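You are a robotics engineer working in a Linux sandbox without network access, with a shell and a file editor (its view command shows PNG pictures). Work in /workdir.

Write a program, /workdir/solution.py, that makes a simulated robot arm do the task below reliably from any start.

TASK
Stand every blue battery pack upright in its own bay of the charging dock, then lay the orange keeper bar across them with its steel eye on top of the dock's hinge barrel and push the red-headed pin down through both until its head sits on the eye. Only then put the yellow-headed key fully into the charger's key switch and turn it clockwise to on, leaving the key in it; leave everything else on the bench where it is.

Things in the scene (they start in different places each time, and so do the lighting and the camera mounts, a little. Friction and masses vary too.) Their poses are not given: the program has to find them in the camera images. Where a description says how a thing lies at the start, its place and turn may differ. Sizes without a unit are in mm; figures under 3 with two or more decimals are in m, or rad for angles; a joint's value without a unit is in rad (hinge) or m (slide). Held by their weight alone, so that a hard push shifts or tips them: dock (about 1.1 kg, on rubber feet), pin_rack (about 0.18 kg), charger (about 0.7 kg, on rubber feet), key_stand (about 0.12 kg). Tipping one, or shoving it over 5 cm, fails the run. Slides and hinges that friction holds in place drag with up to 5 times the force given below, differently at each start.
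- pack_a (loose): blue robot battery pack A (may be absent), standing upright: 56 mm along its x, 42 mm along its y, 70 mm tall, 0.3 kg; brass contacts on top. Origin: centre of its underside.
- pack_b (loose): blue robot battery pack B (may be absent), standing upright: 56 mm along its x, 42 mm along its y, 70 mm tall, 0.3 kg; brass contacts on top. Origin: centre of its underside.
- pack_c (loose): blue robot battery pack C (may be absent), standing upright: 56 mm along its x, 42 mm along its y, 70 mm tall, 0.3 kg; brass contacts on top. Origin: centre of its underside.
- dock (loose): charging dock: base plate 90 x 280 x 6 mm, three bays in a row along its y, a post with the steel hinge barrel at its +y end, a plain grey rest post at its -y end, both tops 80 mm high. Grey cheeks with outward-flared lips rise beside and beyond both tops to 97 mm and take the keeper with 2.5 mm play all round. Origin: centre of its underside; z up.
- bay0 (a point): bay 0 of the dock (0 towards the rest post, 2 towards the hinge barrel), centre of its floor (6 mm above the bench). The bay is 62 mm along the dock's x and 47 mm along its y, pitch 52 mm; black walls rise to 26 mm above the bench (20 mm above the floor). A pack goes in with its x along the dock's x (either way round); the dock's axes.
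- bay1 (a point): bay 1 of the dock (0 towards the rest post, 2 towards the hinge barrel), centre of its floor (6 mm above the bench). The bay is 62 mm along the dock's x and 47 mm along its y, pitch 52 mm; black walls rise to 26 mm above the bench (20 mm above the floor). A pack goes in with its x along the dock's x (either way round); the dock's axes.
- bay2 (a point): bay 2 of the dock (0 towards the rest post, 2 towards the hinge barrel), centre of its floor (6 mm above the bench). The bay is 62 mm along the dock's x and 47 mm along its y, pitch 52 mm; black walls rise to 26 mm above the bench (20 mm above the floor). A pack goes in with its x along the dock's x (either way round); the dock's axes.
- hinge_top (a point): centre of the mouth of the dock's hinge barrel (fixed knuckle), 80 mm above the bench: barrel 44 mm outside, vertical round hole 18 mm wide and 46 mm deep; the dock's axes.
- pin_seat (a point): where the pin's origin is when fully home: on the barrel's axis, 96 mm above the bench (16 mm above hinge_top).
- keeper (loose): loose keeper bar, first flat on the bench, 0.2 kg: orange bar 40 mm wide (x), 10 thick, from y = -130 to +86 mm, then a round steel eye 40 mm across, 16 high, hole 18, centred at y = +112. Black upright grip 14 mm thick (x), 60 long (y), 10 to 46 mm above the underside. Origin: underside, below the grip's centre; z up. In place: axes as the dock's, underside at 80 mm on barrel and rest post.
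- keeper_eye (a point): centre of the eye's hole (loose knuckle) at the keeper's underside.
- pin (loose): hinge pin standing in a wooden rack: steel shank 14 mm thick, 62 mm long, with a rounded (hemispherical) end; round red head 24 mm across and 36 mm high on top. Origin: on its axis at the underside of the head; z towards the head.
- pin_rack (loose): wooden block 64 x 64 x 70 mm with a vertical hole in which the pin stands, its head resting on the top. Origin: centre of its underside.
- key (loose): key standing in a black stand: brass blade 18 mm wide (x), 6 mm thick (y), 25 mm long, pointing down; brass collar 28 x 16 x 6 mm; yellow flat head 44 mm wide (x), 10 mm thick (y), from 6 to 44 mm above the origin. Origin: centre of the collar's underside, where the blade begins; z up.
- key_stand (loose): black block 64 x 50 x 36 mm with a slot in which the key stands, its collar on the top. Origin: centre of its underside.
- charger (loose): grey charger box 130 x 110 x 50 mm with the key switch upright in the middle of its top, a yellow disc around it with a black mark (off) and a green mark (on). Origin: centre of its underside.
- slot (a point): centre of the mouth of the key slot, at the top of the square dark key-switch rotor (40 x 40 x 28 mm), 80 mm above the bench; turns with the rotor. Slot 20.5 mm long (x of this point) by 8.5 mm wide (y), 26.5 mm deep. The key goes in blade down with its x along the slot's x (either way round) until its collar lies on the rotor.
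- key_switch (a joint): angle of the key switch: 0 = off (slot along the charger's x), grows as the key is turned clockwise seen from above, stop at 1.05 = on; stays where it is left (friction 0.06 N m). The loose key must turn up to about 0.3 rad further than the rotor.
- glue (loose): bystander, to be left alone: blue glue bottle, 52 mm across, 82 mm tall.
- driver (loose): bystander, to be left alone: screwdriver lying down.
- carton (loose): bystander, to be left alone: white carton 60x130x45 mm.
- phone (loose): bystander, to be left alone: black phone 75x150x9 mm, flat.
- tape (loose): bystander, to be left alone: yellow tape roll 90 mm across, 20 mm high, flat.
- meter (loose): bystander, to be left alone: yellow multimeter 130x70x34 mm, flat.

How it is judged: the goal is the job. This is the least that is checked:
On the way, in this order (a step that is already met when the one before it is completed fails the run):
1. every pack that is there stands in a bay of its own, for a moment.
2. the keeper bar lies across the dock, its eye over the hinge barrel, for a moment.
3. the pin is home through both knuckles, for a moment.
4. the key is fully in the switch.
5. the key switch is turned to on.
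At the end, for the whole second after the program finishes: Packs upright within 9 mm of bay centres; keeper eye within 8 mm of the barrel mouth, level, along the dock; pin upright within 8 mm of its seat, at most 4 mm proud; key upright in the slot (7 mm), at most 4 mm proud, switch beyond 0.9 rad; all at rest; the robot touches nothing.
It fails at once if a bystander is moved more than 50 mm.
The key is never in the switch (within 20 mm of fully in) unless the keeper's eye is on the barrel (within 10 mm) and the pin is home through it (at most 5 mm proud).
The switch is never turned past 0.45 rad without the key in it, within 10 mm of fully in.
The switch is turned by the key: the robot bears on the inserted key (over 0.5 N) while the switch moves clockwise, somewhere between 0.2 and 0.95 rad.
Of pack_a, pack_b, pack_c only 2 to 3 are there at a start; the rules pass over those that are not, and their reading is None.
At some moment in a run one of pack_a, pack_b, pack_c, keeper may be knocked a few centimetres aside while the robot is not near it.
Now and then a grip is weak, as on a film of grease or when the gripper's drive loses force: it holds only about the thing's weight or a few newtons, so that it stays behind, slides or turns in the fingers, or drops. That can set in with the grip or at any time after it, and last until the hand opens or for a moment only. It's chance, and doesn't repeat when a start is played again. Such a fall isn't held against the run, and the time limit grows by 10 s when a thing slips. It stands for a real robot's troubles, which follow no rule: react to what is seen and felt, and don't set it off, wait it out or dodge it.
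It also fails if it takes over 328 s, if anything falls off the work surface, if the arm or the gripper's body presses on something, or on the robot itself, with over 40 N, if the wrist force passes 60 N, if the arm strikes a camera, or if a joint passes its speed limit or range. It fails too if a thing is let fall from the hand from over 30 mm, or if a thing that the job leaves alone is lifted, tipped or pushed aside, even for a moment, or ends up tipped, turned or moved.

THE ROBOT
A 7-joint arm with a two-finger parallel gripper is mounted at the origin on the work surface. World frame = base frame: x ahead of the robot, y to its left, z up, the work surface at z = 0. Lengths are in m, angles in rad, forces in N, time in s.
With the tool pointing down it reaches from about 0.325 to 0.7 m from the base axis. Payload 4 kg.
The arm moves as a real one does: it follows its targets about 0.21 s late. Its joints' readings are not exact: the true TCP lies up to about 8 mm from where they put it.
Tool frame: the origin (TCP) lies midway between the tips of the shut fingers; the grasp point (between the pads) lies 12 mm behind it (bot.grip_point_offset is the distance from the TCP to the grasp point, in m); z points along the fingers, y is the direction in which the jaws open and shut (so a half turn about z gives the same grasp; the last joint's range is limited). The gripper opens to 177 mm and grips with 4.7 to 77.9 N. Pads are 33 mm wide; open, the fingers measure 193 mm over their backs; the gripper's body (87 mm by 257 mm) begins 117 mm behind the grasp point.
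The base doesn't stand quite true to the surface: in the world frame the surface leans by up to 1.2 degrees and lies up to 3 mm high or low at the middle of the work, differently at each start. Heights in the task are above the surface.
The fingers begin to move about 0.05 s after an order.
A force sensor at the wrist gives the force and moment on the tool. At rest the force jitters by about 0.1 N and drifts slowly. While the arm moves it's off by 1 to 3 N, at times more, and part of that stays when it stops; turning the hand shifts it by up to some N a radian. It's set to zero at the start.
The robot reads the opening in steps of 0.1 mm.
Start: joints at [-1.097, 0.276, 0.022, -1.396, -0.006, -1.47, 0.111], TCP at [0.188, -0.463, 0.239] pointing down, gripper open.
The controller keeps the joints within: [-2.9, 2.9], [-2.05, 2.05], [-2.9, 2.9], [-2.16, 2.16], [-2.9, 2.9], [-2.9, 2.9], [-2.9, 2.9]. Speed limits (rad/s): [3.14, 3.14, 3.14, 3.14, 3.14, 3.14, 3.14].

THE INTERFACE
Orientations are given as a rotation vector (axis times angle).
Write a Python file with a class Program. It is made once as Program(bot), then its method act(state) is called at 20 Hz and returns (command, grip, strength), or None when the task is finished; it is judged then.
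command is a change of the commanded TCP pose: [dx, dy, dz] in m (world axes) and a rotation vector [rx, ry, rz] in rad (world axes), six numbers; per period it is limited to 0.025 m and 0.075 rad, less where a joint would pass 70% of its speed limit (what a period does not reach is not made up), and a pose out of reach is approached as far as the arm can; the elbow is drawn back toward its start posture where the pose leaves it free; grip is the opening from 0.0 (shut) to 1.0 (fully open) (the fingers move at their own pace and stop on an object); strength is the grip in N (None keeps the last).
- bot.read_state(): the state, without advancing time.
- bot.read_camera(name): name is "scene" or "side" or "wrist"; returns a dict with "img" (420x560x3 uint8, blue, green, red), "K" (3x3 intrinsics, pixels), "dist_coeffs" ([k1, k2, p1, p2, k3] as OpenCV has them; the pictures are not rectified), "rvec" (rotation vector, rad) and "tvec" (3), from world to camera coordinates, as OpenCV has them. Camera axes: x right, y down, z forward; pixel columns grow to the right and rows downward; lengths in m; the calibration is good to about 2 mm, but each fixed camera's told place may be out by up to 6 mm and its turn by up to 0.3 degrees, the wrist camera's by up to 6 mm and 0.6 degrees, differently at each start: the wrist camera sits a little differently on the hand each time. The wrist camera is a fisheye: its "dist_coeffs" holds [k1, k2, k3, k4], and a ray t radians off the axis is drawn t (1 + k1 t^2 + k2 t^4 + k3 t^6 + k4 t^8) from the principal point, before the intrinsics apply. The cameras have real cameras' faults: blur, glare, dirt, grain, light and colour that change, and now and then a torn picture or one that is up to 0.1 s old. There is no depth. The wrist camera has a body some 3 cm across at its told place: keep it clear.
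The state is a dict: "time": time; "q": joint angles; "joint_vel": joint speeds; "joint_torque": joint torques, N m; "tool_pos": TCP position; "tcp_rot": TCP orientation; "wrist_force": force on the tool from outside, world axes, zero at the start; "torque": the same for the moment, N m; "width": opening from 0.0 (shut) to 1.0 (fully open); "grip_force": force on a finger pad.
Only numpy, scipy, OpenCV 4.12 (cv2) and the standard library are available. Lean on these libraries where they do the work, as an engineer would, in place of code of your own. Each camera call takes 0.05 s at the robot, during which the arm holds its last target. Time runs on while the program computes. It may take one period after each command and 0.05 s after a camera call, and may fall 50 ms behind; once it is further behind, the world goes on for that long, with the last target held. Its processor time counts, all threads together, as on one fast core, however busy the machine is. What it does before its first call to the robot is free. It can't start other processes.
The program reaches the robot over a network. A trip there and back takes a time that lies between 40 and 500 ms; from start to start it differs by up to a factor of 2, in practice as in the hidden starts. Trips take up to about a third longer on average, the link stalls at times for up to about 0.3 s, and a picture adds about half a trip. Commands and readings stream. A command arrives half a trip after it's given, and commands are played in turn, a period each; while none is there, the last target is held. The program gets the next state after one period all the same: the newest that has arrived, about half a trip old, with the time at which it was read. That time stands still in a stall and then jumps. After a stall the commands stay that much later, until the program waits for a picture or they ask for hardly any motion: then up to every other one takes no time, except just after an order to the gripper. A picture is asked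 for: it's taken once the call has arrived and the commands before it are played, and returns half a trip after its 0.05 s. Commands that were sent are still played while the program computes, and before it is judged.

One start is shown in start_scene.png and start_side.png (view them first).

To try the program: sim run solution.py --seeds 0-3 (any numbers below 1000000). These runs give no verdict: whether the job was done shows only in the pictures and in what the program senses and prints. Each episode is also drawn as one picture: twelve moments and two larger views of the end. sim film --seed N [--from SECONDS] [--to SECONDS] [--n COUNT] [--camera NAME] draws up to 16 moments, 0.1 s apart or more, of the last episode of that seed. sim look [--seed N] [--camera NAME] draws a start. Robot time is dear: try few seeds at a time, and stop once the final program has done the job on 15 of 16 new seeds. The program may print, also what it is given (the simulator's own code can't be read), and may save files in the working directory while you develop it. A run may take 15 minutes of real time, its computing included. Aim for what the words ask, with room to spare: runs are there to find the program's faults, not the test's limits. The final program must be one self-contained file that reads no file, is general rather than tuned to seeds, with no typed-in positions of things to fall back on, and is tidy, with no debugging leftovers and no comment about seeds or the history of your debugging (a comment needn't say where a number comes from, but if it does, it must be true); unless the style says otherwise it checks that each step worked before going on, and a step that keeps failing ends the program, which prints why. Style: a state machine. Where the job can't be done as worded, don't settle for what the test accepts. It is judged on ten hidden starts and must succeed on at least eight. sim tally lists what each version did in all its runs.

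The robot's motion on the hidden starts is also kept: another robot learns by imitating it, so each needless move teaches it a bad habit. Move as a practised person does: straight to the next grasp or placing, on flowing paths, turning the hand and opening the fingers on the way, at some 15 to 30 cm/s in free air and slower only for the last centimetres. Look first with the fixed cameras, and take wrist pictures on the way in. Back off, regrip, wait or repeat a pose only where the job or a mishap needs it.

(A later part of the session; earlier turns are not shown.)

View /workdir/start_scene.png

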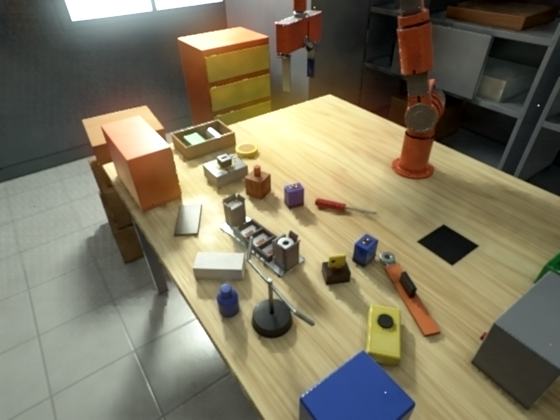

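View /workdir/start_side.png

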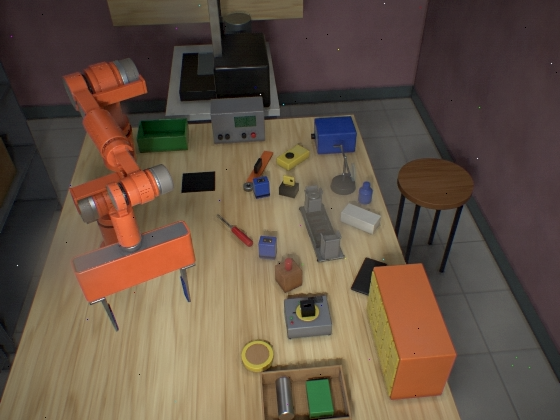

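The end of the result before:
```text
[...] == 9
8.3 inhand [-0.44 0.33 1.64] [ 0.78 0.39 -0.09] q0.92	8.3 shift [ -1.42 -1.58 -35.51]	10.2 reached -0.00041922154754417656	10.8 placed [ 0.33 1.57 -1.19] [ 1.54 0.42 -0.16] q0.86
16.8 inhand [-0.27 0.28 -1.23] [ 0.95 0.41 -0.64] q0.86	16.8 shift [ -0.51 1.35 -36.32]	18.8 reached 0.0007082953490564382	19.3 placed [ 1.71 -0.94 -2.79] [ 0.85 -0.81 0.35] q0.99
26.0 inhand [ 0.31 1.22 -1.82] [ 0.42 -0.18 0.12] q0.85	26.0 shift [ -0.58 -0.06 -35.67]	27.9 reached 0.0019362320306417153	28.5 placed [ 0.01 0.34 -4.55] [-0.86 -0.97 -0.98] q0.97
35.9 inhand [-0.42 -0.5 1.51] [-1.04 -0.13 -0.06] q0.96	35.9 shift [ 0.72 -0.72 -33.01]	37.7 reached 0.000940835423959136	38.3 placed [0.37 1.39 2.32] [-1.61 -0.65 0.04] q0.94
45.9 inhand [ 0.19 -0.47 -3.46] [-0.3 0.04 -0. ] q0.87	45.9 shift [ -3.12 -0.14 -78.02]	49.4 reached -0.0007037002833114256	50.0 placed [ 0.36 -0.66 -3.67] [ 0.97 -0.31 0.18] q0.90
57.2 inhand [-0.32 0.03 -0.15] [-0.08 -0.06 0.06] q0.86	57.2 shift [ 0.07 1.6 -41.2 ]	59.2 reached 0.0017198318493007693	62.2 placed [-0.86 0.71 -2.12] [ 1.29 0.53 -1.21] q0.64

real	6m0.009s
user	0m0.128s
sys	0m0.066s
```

```bash
cd /workdir/dev; python3 rep.py 3 | tail -7;python3 rep.py 4 | tail -6;python3 rep.py 5 | tail -6; python3 rep.py 8 | grep -B3 -A6 'not where'; python3 rep.py 3 12 13 15; cp v.png a.png; python3 rep.py 4 15 16 18; cp v.png b.png;  python3 rep.py 5 15 16 18; python3 -c "
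import cv2,numpy as np
cv2.imwrite('v.png',np.vstack([cv2.imread(f) for f in ('a.png','b.png','v.png')]))"
```

View /workdir/dev/v.png

```text
  30.9 >> approach keeper w=72.0
  34.4 look#12 hand:1.00 keeper:0.25 stand:0.96 key:0.94 play [-0.21 -0.26 -1.01] creep [ 1.52 -1.31 -0.79]
  34.4 NOTE the keeper is not where it was
  34.4 >> grasp keeper w=38.0
  36.5 >> carry keeper w=13.9
  37.5 >> search keeper w=0.5
  39.1 >>  keeper w=0.5
  41.1 NOTE the pin is in place
  41.1 >> approach key w=39.9
  44.9 look#15 hand:0.94 charger:0.96 rotor:1.00 stand:0.28 key:0.56 play [-0.97 -0.59  0.27] creep [ 0.52 -1.02 -0.51]
  44.9 NOTE the key is not where it was
  44.9 >> search key w=34.0
  46.4 >>  key w=34.0
  39.5 NOTE the pin is in place
  39.5 >> approach key w=39.9
  42.5 look#15 hand:0.89 stand:1.00 key:0.59 pack:0.96 glue:0.76 play [-0.16  0.95 -0.19] creep [-0.52 -2.2  -1.52]
  42.5 NOTE the key is not where it was
  42.5 >> search key w=34.0
  43.8 >>  key w=34.0
  30.1 NOTE the pack is in place
  30.1 >> approach keeper w=72.0
  32.8 look#12 hand:0.97 keeper:0.11 stand:0.63 key:0.95 play [ 0.38 -0.57  0.13] creep [-0.43  0.04 -0.5 ]
  32.8 NOTE the keeper is not where it was
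  34.3 look#13 hand:1.00 keeper:0.94 stand:0.98 key:0.96 play [ 0.44 -0.54 -0.19] creep [ 0.87 -0.43  0.14]
  34.3 >> grasp keeper w=38.0
  35.8 >> carry keeper w=13.9
  38.1 >> align keeper w=13.9
  38.7 look#14 hand:1.00 dock:0.86 pack:0.74 pack:1.00 play [ 0.14 -0.05  0.06] creep [ 0.39 -0.16 -0.12]
  38.7 inhand [ 0.09  0.62 -1.73] [1.09 0.4  0.22] q0.99
```

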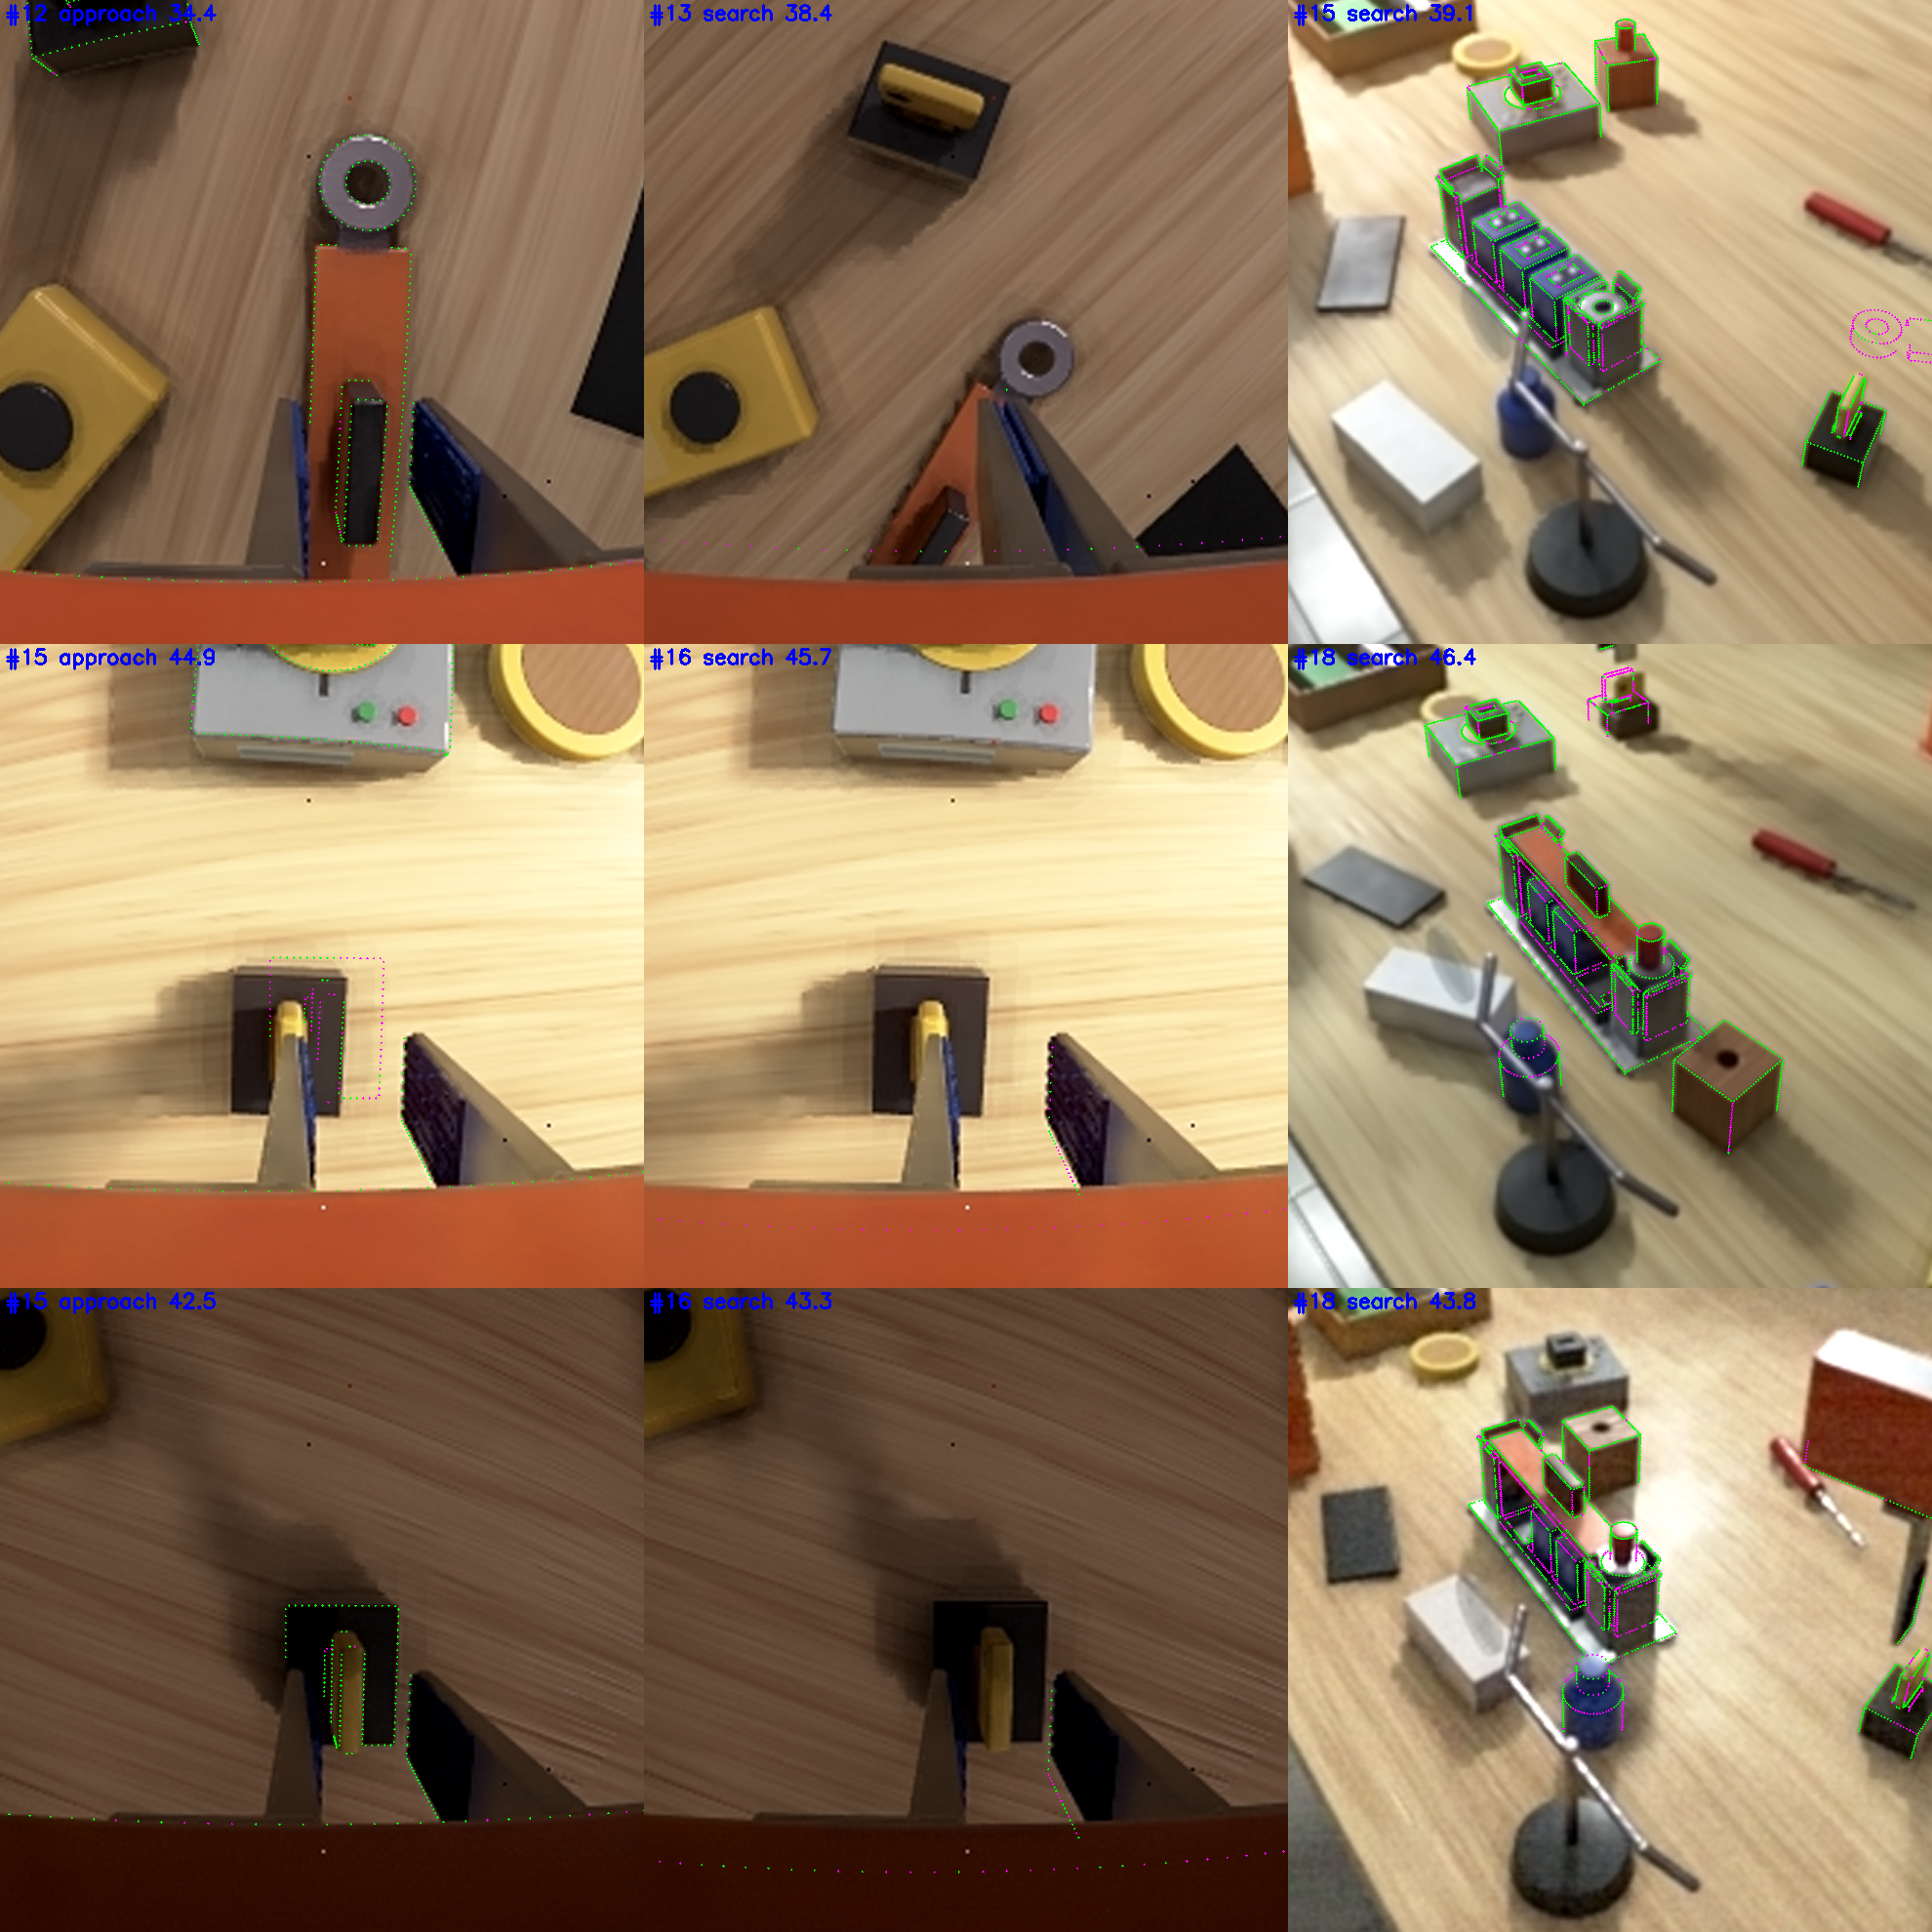

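```bash
cd /workdir/dev; python3 sig.py 3 36.3 37.9 1 | cut -c1-150; cat > t.py <<'EOF'
from lib import *
exec(''.join(open(f).read() for f in sorted(glob.glob('p[1-9]_*.py')))+open('viz.py').read())
ims=[]
for sd in (4,15,5,24):
    r=pickle.load(open('data/s%03d.pkl'%sd,'rb'))['pics']
    if sd in(4,5):
        r=[]
        for x in pickle.load(open('runs/r%d.pkl'%sd,'rb'))['pics'][:3]:
            T=inverse(x['told']); r.append((x['name'],dict(img=x['img'],K=x['K'],dist_coeffs=x['dist'],tvec=T[:3,3],rvec=rotvec(T[:3,:3])),x['state']))
    class Bot:
        def read_camera(s,n): return [c for m,c,_ in r if m==n][0]
        def read_state(s): return r[0][2]
    pr=Program(Bot()); pr.act(r[0][2]); row=[]
    for n in ('scene','side','wrist'):
        p=pr.photograph(n); im=overlay(pr.world,p,3); row.append({'scene':im[360:900,480:1080],'side':im[450:990,600:1200],'wrist':np.uint8(255*(im[450:990,400:1400]/255)**.5)}[n])
    ims.append(np.hstack(row))
cv2.imwrite('v.png',np.vstack(ims))
EOF
python3 t.py
```

View /workdir/dev/v.png

```text
36.30 grasp [404.7 437.9  12.4] err [0.2 0.1 0.9] yaw -1.286 -1.286 F [ 0.0 -0.1 -0.5] Mz -0.005 w 21.2 g 0.0
36.35 grasp [404.8 438.0  12.3] err [0.3 0.1 0.8] yaw -1.285 -1.286 F [ 0.2 -0.1 -1.5] Mz -0.008 w 13.9 g 35.0
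36.41 grasp [404.8 438.0  12.3] err [0.3 0.2 0.7] yaw -1.285 -1.286 F [-0.2  0.0  0.8] Mz -0.006 w 13.9 g 35.0
36.45 carry [404.8 438.0  12.3] err [0.1 0.3 0.6] yaw -1.285 -1.286 F [-0.5 -0.0  2.3] Mz -0.002 w 13.9 g 35.0
36.50 carry [404.8 438.0  12.3] err [ 0.1  0.3 -0.3] yaw -1.285 -1.286 F [-0.6  0.1  3.0] Mz -0.001 w 13.9 g 35.0
36.55 carry [404.9 438.0  12.1] err [ 0.1  0.3 -2.7] yaw -1.285 -1.286 F [0.4 0.3 0.8] Mz 0.003 w 13.9 g 16.3
36.60 carry [404.9 437.8  11.9] err [ 0.1  0.2 -6.8] yaw -1.285 -1.287 F [0.6 0.4 0.7] Mz 0.006 w 13.9 g 14.2
36.65 carry [404.9 437.7  11.7] err [  0.1   0.1 -12.8] yaw -1.285 -1.287 F [0.9 0.5 0.8] Mz 0.011 w 13.9 g 14.0
36.70 carry [404.9 437.6  11.6] err [  0.0   0.0 -20.6] yaw -1.285 -1.287 F [1.2 0.9 0.7] Mz 0.005 w 13.9 g 14.0
36.75 carry [404.9 437.5  11.5] err [ -0.2   0.1 -29.7] yaw -1.285 -1.285 F [1.2 0.3 0.7] Mz 0.002 w 13.9 g 14.0
36.80 carry [404.8 437.4  11.4] err [ -0.9   0.9 -39.4] yaw -1.286 -1.280 F [1.3 0.5 0.7] Mz -0.002 w 13.9 g 14.0
36.85 carry [404.7 437.3  11.4] err [ -2.4   3.2 -49.2] yaw -1.286 -1.266 F [1.0 0.4 0.4] Mz -0.002 w 13.9 g 14.0
36.90 carry [404.6 437.3  11.4] err [ -4.9   7.3 -59.0] yaw -1.286 -1.240 F [ 1.1  0.2 -0.6] Mz -0.002 w 13.9 g 14.0
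36.95 carry [403.8 436.7  11.6] err [ -9.3  13.0 -68.6] yaw -1.286 -1.202 F [ 0.7  0.0 -2.5] Mz -0.006 w 13.9 g 14.0
37.00 carry [403.0 436.0  12.5] err [-14.9  20.5 -77.5] yaw -1.286 -1.152 F [ 0.3 -0.4 -3.2] Mz -0.002 w 13.9 g 14.0
37.05 carry [402.7 435.6  15.5] err [-20.6  29.7 -84.1] yaw -1.286 -1.093 F [-0.1 -0.8 -3.2] Mz -0.010 w 13.9 g 14.0
37.10 carry [402.8 435.6  20.9] err [-26.4  39.9 -87.5] yaw -1.286 -1.030 F [ 0.6 -0.7 -2.7] Mz -0.007 w 13.9 g 14.0
37.15 carry [402.9 435.4  28.2] err [-32.3  50.2 -87.9] yaw -1.285 -0.966 F [ 0.5 -0.3 -2.6] Mz -0.019 w 13.9 g 14.0
37.19 carry [403.2 435.2  35.1] err [-37.9  60.4 -86.8] yaw -1.281 -0.902 F [ 0.2  0.1 -2.9] Mz -0.014 w 13.9 g 14.0
37.25 carry [404.1 434.7  45.4] err [-41.7  68.2 -79.5] yaw -1.268 -0.851 F [ 0.4  0.8 -1.5] Mz -0.007 w 6.7 g 0.0
37.30 carry [405.5 434.4  54.7] err [-43.8  74.1 -71.9] yaw -1.250 -0.812 F [ 0.2  3.4 -0.8] Mz 0.002 w 2.4 g 0.0
37.34 carry [407.4 431.7  62.6] err [-44.3  75.5 -64.9] yaw -1.229 -0.786 F [0.3 1.5 0.7] Mz -0.003 w 1.0 g 0.0
37.40 carry [410.8 425.5  73.5] err [-42.0  71.3 -54.4] yaw -1.191 -0.774 F [ 1.5  0.7 -0.0] Mz 0.000 w 0.5 g 0.0
37.45 carry [414.6 418.9  82.9] err [-38.2  64.6 -45.1] yaw -1.149 -0.773 F [0.6 0.3 0.6] Mz -0.003 w 0.5 g 0.0
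37.50 searc [419.5 411.0  92.1] err [-33.4  56.7 -35.9] yaw -1.100 -0.773 F [0.7 0.3 0.7] Mz -0.007 w 0.5 g 0.0
37.55 searc [424.9 402.0 100.6] err [-27.9  47.7 -27.4] yaw -1.047 -0.773 F [0.7 0.3 0.0] Mz 0.001 w 0.5 g 0.0
37.60 searc [430.7 392.7 107.9] err [-22.2  38.4 -20.1] yaw -0.992 -0.773 F [-0.7 -1.0  0.4] Mz -0.005 w 0.5 g 0.0
37.65 searc [436.5 383.1 113.7] err [-16.3  28.8 -14.3] yaw -0.939 -0.773 F [ 1.2 -0.8  1.6] Mz -0.000 w 0.5 g 0.0
37.69 searc [441.6 374.7 117.5] err [-11.2  20.4 -10.5] yaw -0.899 -0.773 F [ 0.9 -0.8  0.2] Mz -0.002 w 0.5 g 0.0
37.75 searc [447.4 364.1 121.4] err [-5.4  9.8 -6.6] yaw -0.859 -0.773 F [ 2.5 -1.7 -0.7] Mz -0.007 w 0.5 g 0.0
37.80 searc [449.4 357.8 123.6] err [-3.4  3.6 -4.4] yaw -0.831 -0.773 F [ 0.2 -1.0  0.5] Mz -0.000 w 0.5 g 0.0
37.85 searc [450.8 355.0 124.9] err [-2.0  0.8 -3.1] yaw -0.810 -0.773 F [-0.0 -0.6 -0.0] Mz -0.001 w 0.5 g 0.0
37.90 searc [451.7 353.5 125.7] err [-1.1 -0.8 -2.3] yaw -0.796 -0.773 F [ 0.4 -0.1 -0.5] Mz -0.008 w 0.5 g 0.0
```

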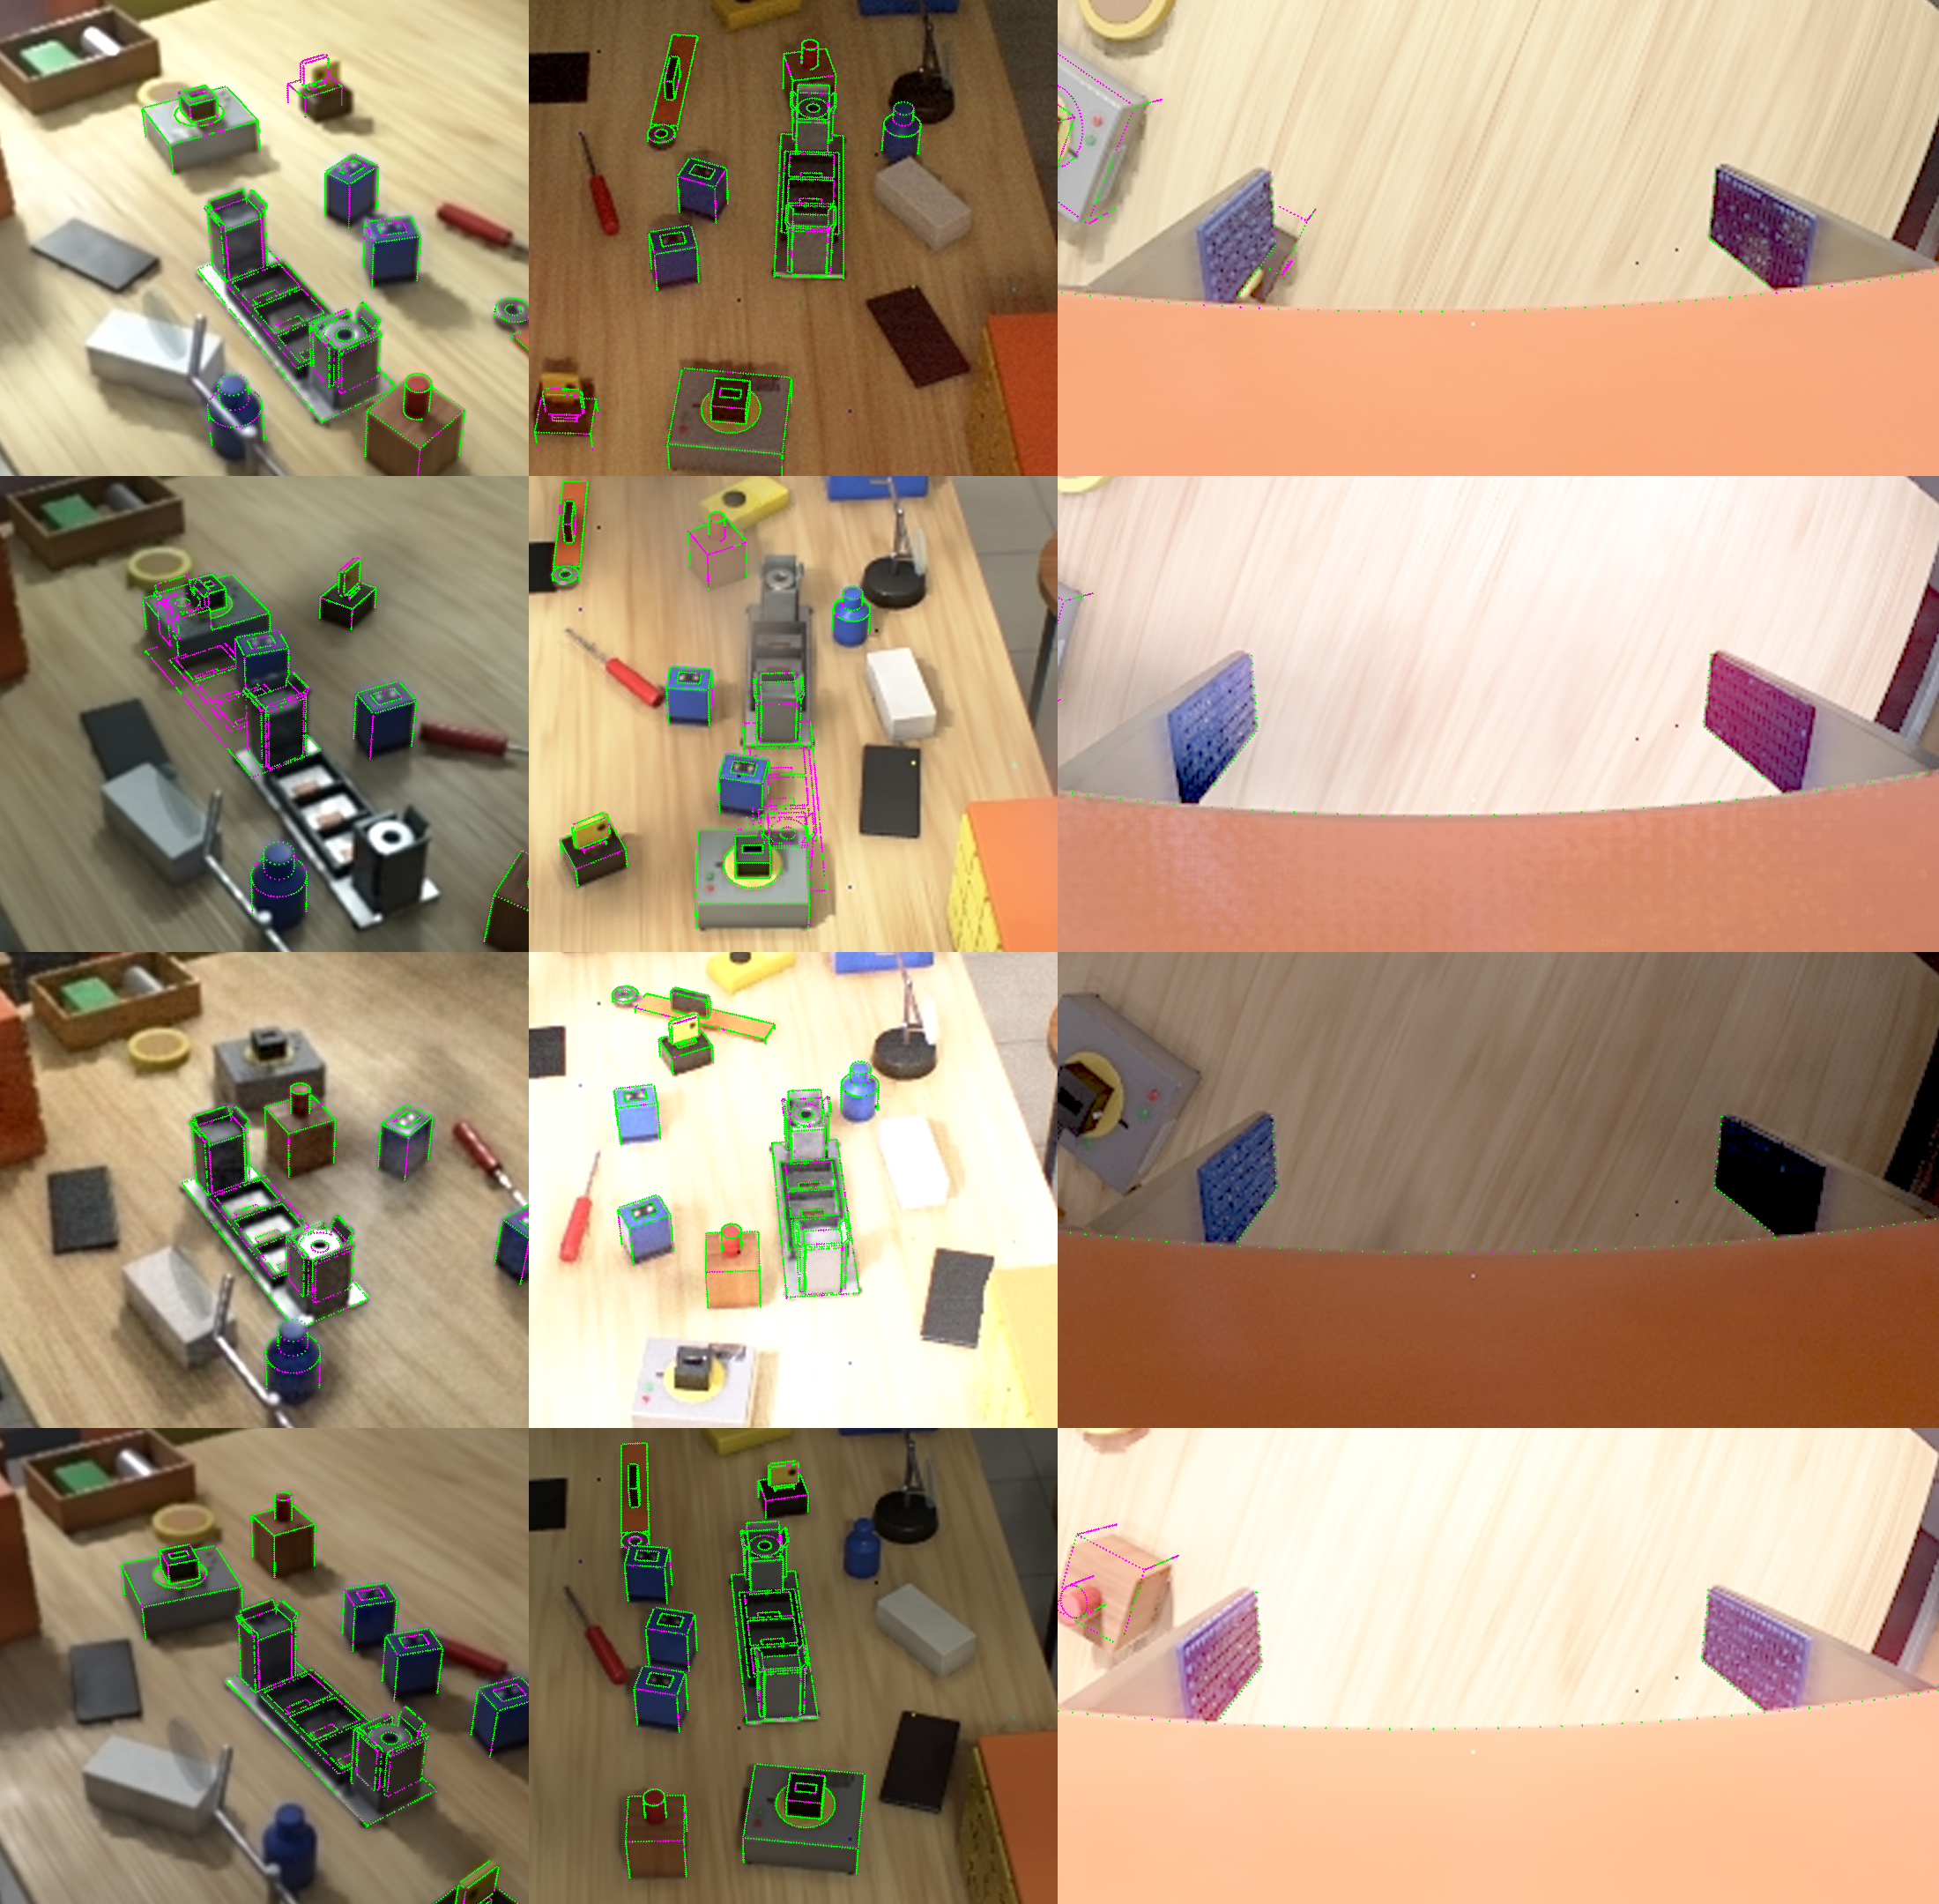

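```bash
cd /workdir/dev; python3 - <<'EOF'
from ed import sub
sub('p3_view.py','''        light = sample(picture.backdrop, at[:, None]).mean(2) + 15
''','''        light = 0.4 * sample(picture.backdrop, at[:, None]).mean(2) + 0.2 * profile[..., 0].mean(1, keepdims=True) + 12
''')
EOF
cat > sets.py <<'EOF'
from lib import *
exec(''.join(open(f).read() for f in sorted(glob.glob('p[1-9]_*.py')))+open('viz.py').read())
def raw(x):
    T=inverse(x['told']); return (x['name'],dict(img=x['img'],K=x['K'],dist_coeffs=x['dist'],tvec=T[:3,3],rvec=rotvec(T[:3,:3])),x['state'])
def starts(runs=True):
    for f in sorted(glob.glob('data/s0*.pkl')):
        P=pickle.load(open(f,'rb'))['pics']; yield int(f[-7:-4]),P[:3]; yield int(f[-7:-4]),P[3:]
    for f in sorted(glob.glob('runs/r*.pkl')) if runs else []:
        yield int(f[6:-4]),[raw(x) for x in pickle.load(open(f,'rb'))['pics'][:3]]
def world(r):
    w=World(); P={x[0]:Picture(*x) for x in r}
    for p in P.values(): w.take_in(p)
    return w,[P['side'],P['scene']]
EOF
cat > gt.py <<'EOF'
from sets import *
from multiprocessing import Pool
def job(a):
    sd,r=a; w,P=world(r); out={}
    for k in ('charger','dock','keeper','pin','key','pack'):
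        F=Finder(w,P); c=list(F.candidates(LOOKS[k],10,0))
        for p in P:
            G=Finder(w,[p])
            for cs,pos,yaw in G.proposals(LOOKS[k],5,0):
                L=LOOKS[k]; s,T=F.match(L,pos,np.arange(0,L.period,18*DEG) if L.yaws_to_try is None else yaw+L.yaws_to_try); c.append((s,cs,T))
        out[k]=sorted([(s,cs,T) for s,cs,T in c],key=lambda x:-x[0]-.15*x[1])
    return sd,out
R=Pool(4).map(job,list(starts(False))[::2]); GT={}
for sd,o in R:
    g={k:[o[k][0][2]] for k in o}; g['pack']=[]
    for s,cs,T in o['pack']:
        if s>.57 and all(np.linalg.norm((T-U)[:2,3])>.05 for k in g for U in g[k]) and len(g['pack'])<3: g['pack'].append(T)
    GT[sd]=g; print(sd,' '.join('%s %.2f (%.2f %.2f)'%(k,o[k][0][0],o[k][0][2][0,3]+.5,o[k][0][2][1,3]) for k in o),len(g['pack']))
pickle.dump(GT,open('gt.pkl','wb'))
EOF
cat > rank.py <<'EOF'
from sets import *
GT=pickle.load(open('gt.pkl','rb')); res={}
for sd,r in starts():
    if sd not in GT: continue
    w,P=world(r); F=Finder(w,P)
    for k in ('charger','dock','keeper','pin','key'):
        pr=F.proposals(LOOKS[k],12,0); T=GT[sd][k][0]
        d=[np.abs(rot(-Z*heading(T))[:2,:2]@(p-T[:2,3])).max()/MM for s,p,y in pr]
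        i=next((i for i,x in enumerate(d) if x<24),99); res.setdefault(k,[]).append((sd,i,round(d[i]) if i<99 else -1))
for k,v in res.items(): print(k,'mean off',np.mean([x[2] for x in v]).round(1),[x for x in v if x[1]>0 or x[2]>17])
EOF
export OPENBLAS_NUM_THREADS=1; time python3 gt.py; python3 rank.py; python3 - <<'EOF'
from lib import *
for f in sorted(glob.glob('runs/r*.pkl')):
    L=pickle.load(open(f,'rb'))['log']; print(f,[(k,round(min(s['grip_force'] for s in L if s['kind']==k and s['where'] in('carry','insert','align','turn')),1)) for k in sorted({s['kind'] for s in L if s['where']=='carry'})])
EOF
```

```text
1 charger 0.68 (0.52 -0.34) dock 0.62 (0.65 0.03) keeper 0.69 (0.39 0.27) pin 0.68 (0.58 0.24) key 0.64 (0.34 -0.31) pack 0.71 (0.51 -0.15) 3
2 charger 0.72 (0.56 -0.18) dock 0.67 (0.63 0.10) keeper 0.60 (0.51 0.21) pin 0.60 (0.37 -0.40) key 0.64 (0.57 0.41) pack 0.67 (0.36 -0.23) 2
3 charger 0.69 (0.51 -0.31) dock 0.64 (0.68 -0.04) keeper 0.65 (0.43 0.41) pin 0.52 (0.38 -0.30) key 0.61 (0.57 0.27) pack 0.63 (0.54 -0.04) 3
4 charger 0.70 (0.50 -0.35) dock 0.65 (0.62 0.03) keeper 0.71 (0.44 0.29) pin 0.69 (0.64 0.26) key 0.57 (0.30 -0.32) pack 0.67 (0.43 -0.09) 2
5 charger 0.65 (0.46 -0.34) dock 0.64 (0.63 -0.06) keeper 0.63 (0.50 0.39) pin 0.72 (0.52 -0.17) key 0.62 (0.49 0.28) pack 0.73 (0.41 0.13) 2
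6 charger 0.68 (0.61 -0.38) dock 0.66 (0.54 -0.03) keeper 0.59 (0.41 0.33) pin 0.69 (0.34 -0.29) key 0.62 (0.62 0.19) pack 0.64 (0.49 0.22) 2
7 charger 0.70 (0.49 -0.18) dock 0.66 (0.67 -0.07) keeper 0.67 (0.51 0.30) pin 0.64 (0.43 -0.42) key 0.69 (0.53 0.42) pack 0.72 (0.48 0.06) 2
8 charger 0.72 (0.62 -0.23) dock 0.67 (0.65 0.11) keeper 0.66 (0.35 0.29) pin 0.68 (0.44 -0.30) key 0.59 (0.62 0.37) pack 0.69 (0.44 -0.04) 3
9 charger 0.65 (0.61 -0.37) dock 0.65 (0.68 -0.00) keeper 0.60 (0.46 0.31) pin 0.65 (0.39 -0.21) key 0.58 (0.61 0.20) pack 0.73 (0.52 -0.01) 3
10 charger 0.70 (0.60 -0.32) dock 0.64 (0.63 -0.00) keeper 0.62 (0.40 0.32) pin 0.68 (0.62 0.31) key 0.57 (0.42 -0.27) pack 0.67 (0.45 -0.15) 2
11 charger 0.77 (0.63 -0.31) dock 0.66 (0.65 0.01) keeper 0.71 (0.43 0.24) pin 0.74 (0.39 -0.30) key 0.65 (0.65 0.28) pack 0.71 (0.50 -0.17) 3
12 charger 0.67 (0.64 -0.29) dock 0.62 (0.64 -0.01) keeper 0.57 (0.36 0.43) pin 0.63 (0.56 0.22) key 0.64 (0.43 -0.23) pack 0.70 (0.41 -0.14) 2
13 charger 0.74 (0.63 -0.30) dock 0.67 (0.64 0.16) keeper 0.69 (0.39 0.36) pin 0.68 (0.56 0.36) key 0.72 (0.45 -0.31) pack 0.68 (0.43 -0.15) 3
14 charger 0.65 (0.57 -0.35) dock 0.63 (0.58 -0.00) keeper 0.60 (0.38 0.20) pin 0.61 (0.62 0.26) key 0.66 (0.38 -0.33) pack 0.69 (0.45 -0.08) 2
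15 charger 0.55 (0.55 -0.29) dock 0.66 (0.62 0.07) keeper 0.71 (0.33 0.41) pin 0.58 (0.55 0.30) key 0.54 (0.37 -0.24) pack 0.68 (0.50 0.00) 2
16 charger 0.69 (0.58 -0.42) dock 0.56 (0.61 0.07) keeper 0.57 (0.46 0.36) pin 0.53 (0.55 0.41) key 0.64 (0.37 -0.37) pack 0.70 (0.48 -0.12) 3
17 charger 0.63 (0.59 -0.32) dock 0.67 (0.62 -0.02) keeper 0.66 (0.42 0.31) pin 0.64 (0.64 0.26) key 0.54 (0.40 -0.27) pack 0.68 (0.44 0.01) 2
18 charger 0.58 (0.55 -0.37) dock 0.66 (0.68 -0.02) keeper 0.67 (0.41 0.21) pin 0.65 (0.60 0.23) key 0.57 (0.36 -0.33) pack 0.70 (0.53 0.07) 3
19 charger 0.75 (0.59 -0.30) dock 0.69 (0.60 0.04) keeper 0.73 (0.41 0.32) pin 0.71 (0.62 0.30) key 0.65 (0.41 -0.29) pack 0.69 (0.46 0.00) 2
20 charger 0.71 (0.60 -0.33) dock 0.65 (0.57 0.06) keeper 0.59 (0.38 0.39) pin 0.72 (0.40 -0.33) key 0.64 (0.64 0.28) pack 0.70 (0.53 -0.23) 3
21 charger 0.64 (0.55 -0.21) dock 0.54 (0.64 0.11) keeper 0.55 (0.33 0.31) pin 0.64 (0.38 -0.23) key 0.65 (0.59 0.36) pack 0.68 (0.53 0.06) 3
22 charger 0.69 (0.65 -0.22) dock 0.68 (0.66 0.05) keeper 0.74 (0.33 0.38) pin 0.73 (0.52 0.25) key 0.65 (0.47 -0.25) pack 0.74 (0.53 -0.01) 3
23 charger 0.79 (0.66 -0.25) dock 0.68 (0.68 0.04) keeper 0.65 (0.40 0.41) pin 0.64 (0.62 0.32) key 0.67 (0.45 -0.26) pack 0.75 (0.44 -0.10) 3
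24 charger 0.73 (0.60 -0.31) dock 0.66 (0.59 -0.00) keeper 0.71 (0.41 0.32) pin 0.58 (0.43 -0.33) key 0.65 (0.63 0.29) pack 0.63 (0.46 -0.02) 3
charger mean off 6.2 [(4, 1, 7), (4, 1, 7), (5, 3, 7), (5, 5, 7), (7, 1, 6), (15, 2, 3), (15, 1, 3), (18, 3, 14), (4, 1, 7), (5, 5, 6)]
dock mean off 8.1 [(3, 1, 21), (3, 1, 21), (9, 0, 18), (9, 0, 18), (15, 99, -1), (15, 3, 3), (16, 1, 4), (18, 3, 4), (18, 3, 7), (3, 1, 21), (9, 0, 18)]
keeper mean off 4.5 [(5, 1, 5)]
pin mean off 5.2 [(5, 3, 7), (5, 4, 7), (7, 1, 7), (16, 1, 10), (16, 1, 10), (20, 2, 4), (5, 2, 2)]
key mean off 5.8 []
runs/r1.pkl [('keeper', 35.0), ('key', 35.0), ('pack', 24.9), ('pin', 20.0)]
runs/r2.pkl [('keeper', 35.0), ('key', 29.9), ('pack', 24.9), ('pin', 20.0)]
runs/r3.pkl [('keeper', 0.0), ('pack', 24.8)]
runs/r4.pkl [('keeper', 35.0), ('pack', 24.8), ('pin', 20.0)]
runs/r5.pkl [('keeper', 35.0), ('pack', 19.6), ('pin', 20.0)]
runs/r6.pkl [('keeper', 35.0), ('key', 28.0), ('pack', 24.9), ('pin', 20.0)]
runs/r7.pkl [('keeper', 35.0), ('key', 29.9), ('pack', 24.9), ('pin', 20.0)]
runs/r8.pkl [('keeper', 15.9), ('key', 29.9), ('pack', 24.9), ('pin', 20.0)]
runs/r9.pkl [('keeper', 35.0), ('key', 30.0), ('pack', 24.7), ('pin', 20.0)]

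real	1m42.208s
user	6m26.063s
sys	0m1.771s
```

```bash
cd /workdir/dev; python3 - <<'EOF'
s=open('p5_find.py').read()
i=s.index('def colour_maps'); j=s.index('def marks')
s=s[:i]+'''def colour_maps(picture):
    """How much each pixel looks like each colour, judged against the bench around it."""
    backdrop = np.float32(picture.backdrop)
    floor = 0.08 * backdrop.mean(2, keepdims=True) + 2
    image = cv2.GaussianBlur(np.float32(picture.image), (0, 0), 0.8)
    blue, green, red = cv2.split(cv2.log((image + floor) / (backdrop + floor)))
    # Glare and overexposure wash out the wood's own colour, and every other colour with it.
    vivid = np.clip(cv2.transform(cv2.log(backdrop + floor), np.float32([[-1, 0.5, 0.5]])), 0.05, 0.45)
    boost = 1 / (0.45 + 1.3 * vivid)
    light, warm, cool = (blue + green + red) / 3 * boost, (red - green) * boost, (blue - green) * boost
    black = ramp(-light, 0.25, 0.8) * ramp(np.hypot(warm, cool - 0.2), 0.75, 0.4)
    grey = ramp(cool - warm - 0.35 * np.minimum(light, 0), 0.08, 0.25) * ramp(cool - warm, 0.95, 0.65)
    return {"blue": ramp(cool - 0.5 * warm, 0.25 + 0.4 * vivid, 0.6 + 0.45 * vivid),
            "orange": ramp(warm - 0.5 * cool, 0.15, 0.5),
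            "red": ramp(warm, 0.3, 0.8) * ramp(cool - 0.1 * warm, -0.2, 0.05),
            "brown": ramp(warm, 0.08, 0.25) * ramp(-light, 0.05, 0.3),
            "yellow": ramp(-cool - 0.7 * np.abs(warm), 0.08, 0.35),
            "black": black,
            "grey": np.maximum(grey, black)}


'''+s[j:]
s=s.replace('''                 + marks("grey", -0.3, [(x, y, 0) for x in (-70, 70) for y in (-60, 0, 60)]),''','''                 + marks("grey", -0.4, [(x, y, 0) for x in (-75, 75) for y in (-100, -50, 0, 50, 100)])
                 + marks("blue", -0.5, [(0, y, 40) for y in range(-120, 121, 40)]),''')
s=s.replace('''marks("yellow", -0.5, rectangle(100, 80, 50))),''','''marks("yellow", -0.5, rectangle(100, 80, 50)) + marks("grey", -0.4, circle(58, 50, sides=8))),''')
s=s.replace('''marks("brown", -0.4, circle(170, 50, sides=8))),''','''marks("brown", -0.4, circle(170, 50, sides=8)) + marks("red", -0.5, circle(70, 100, sides=8))),''')
open('p5_find.py','w').write(s)
EOF
export OPENBLAS_NUM_THREADS=1; python3 rank.py; python3 - <<'EOF'
from lib import *
for sd,k in ((8,'keeper'),(5,'pack')):
    L=pickle.load(open('runs/r%d.pkl'%sd,'rb'))['log']; print([(round(s['time'],2),s['where'][:3],round(s['grip_force'])) for s in L if s['kind']==k and s['where'] in('carry','insert','align','turn') and s['grip_force']<s['cmd'][2]-2])
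EOF
```

```text
charger mean off 4.4 [(5, 3, 7), (5, 1, 7), (7, 1, 0), (9, 3, 4), (9, 3, 4), (14, 1, 2), (16, 1, 2), (16, 1, 2), (18, 1, 8), (18, 1, 8), (5, 1, 6), (9, 3, 4)]
dock mean off 9.3 [(3, 1, 15), (3, 1, 15), (4, 0, 18), (9, 0, 18), (9, 0, 18), (18, 1, 2), (24, 0, 20), (3, 1, 15), (5, 1, 4), (9, 0, 18)]
keeper mean off 4.2 []
pin mean off 5.2 [(5, 2, 7), (16, 1, 10), (16, 1, 10), (5, 1, 7)]
key mean off 5.5 []
[(37.28, 'car', 16)]
[(7.17, 'car', 20)]
```

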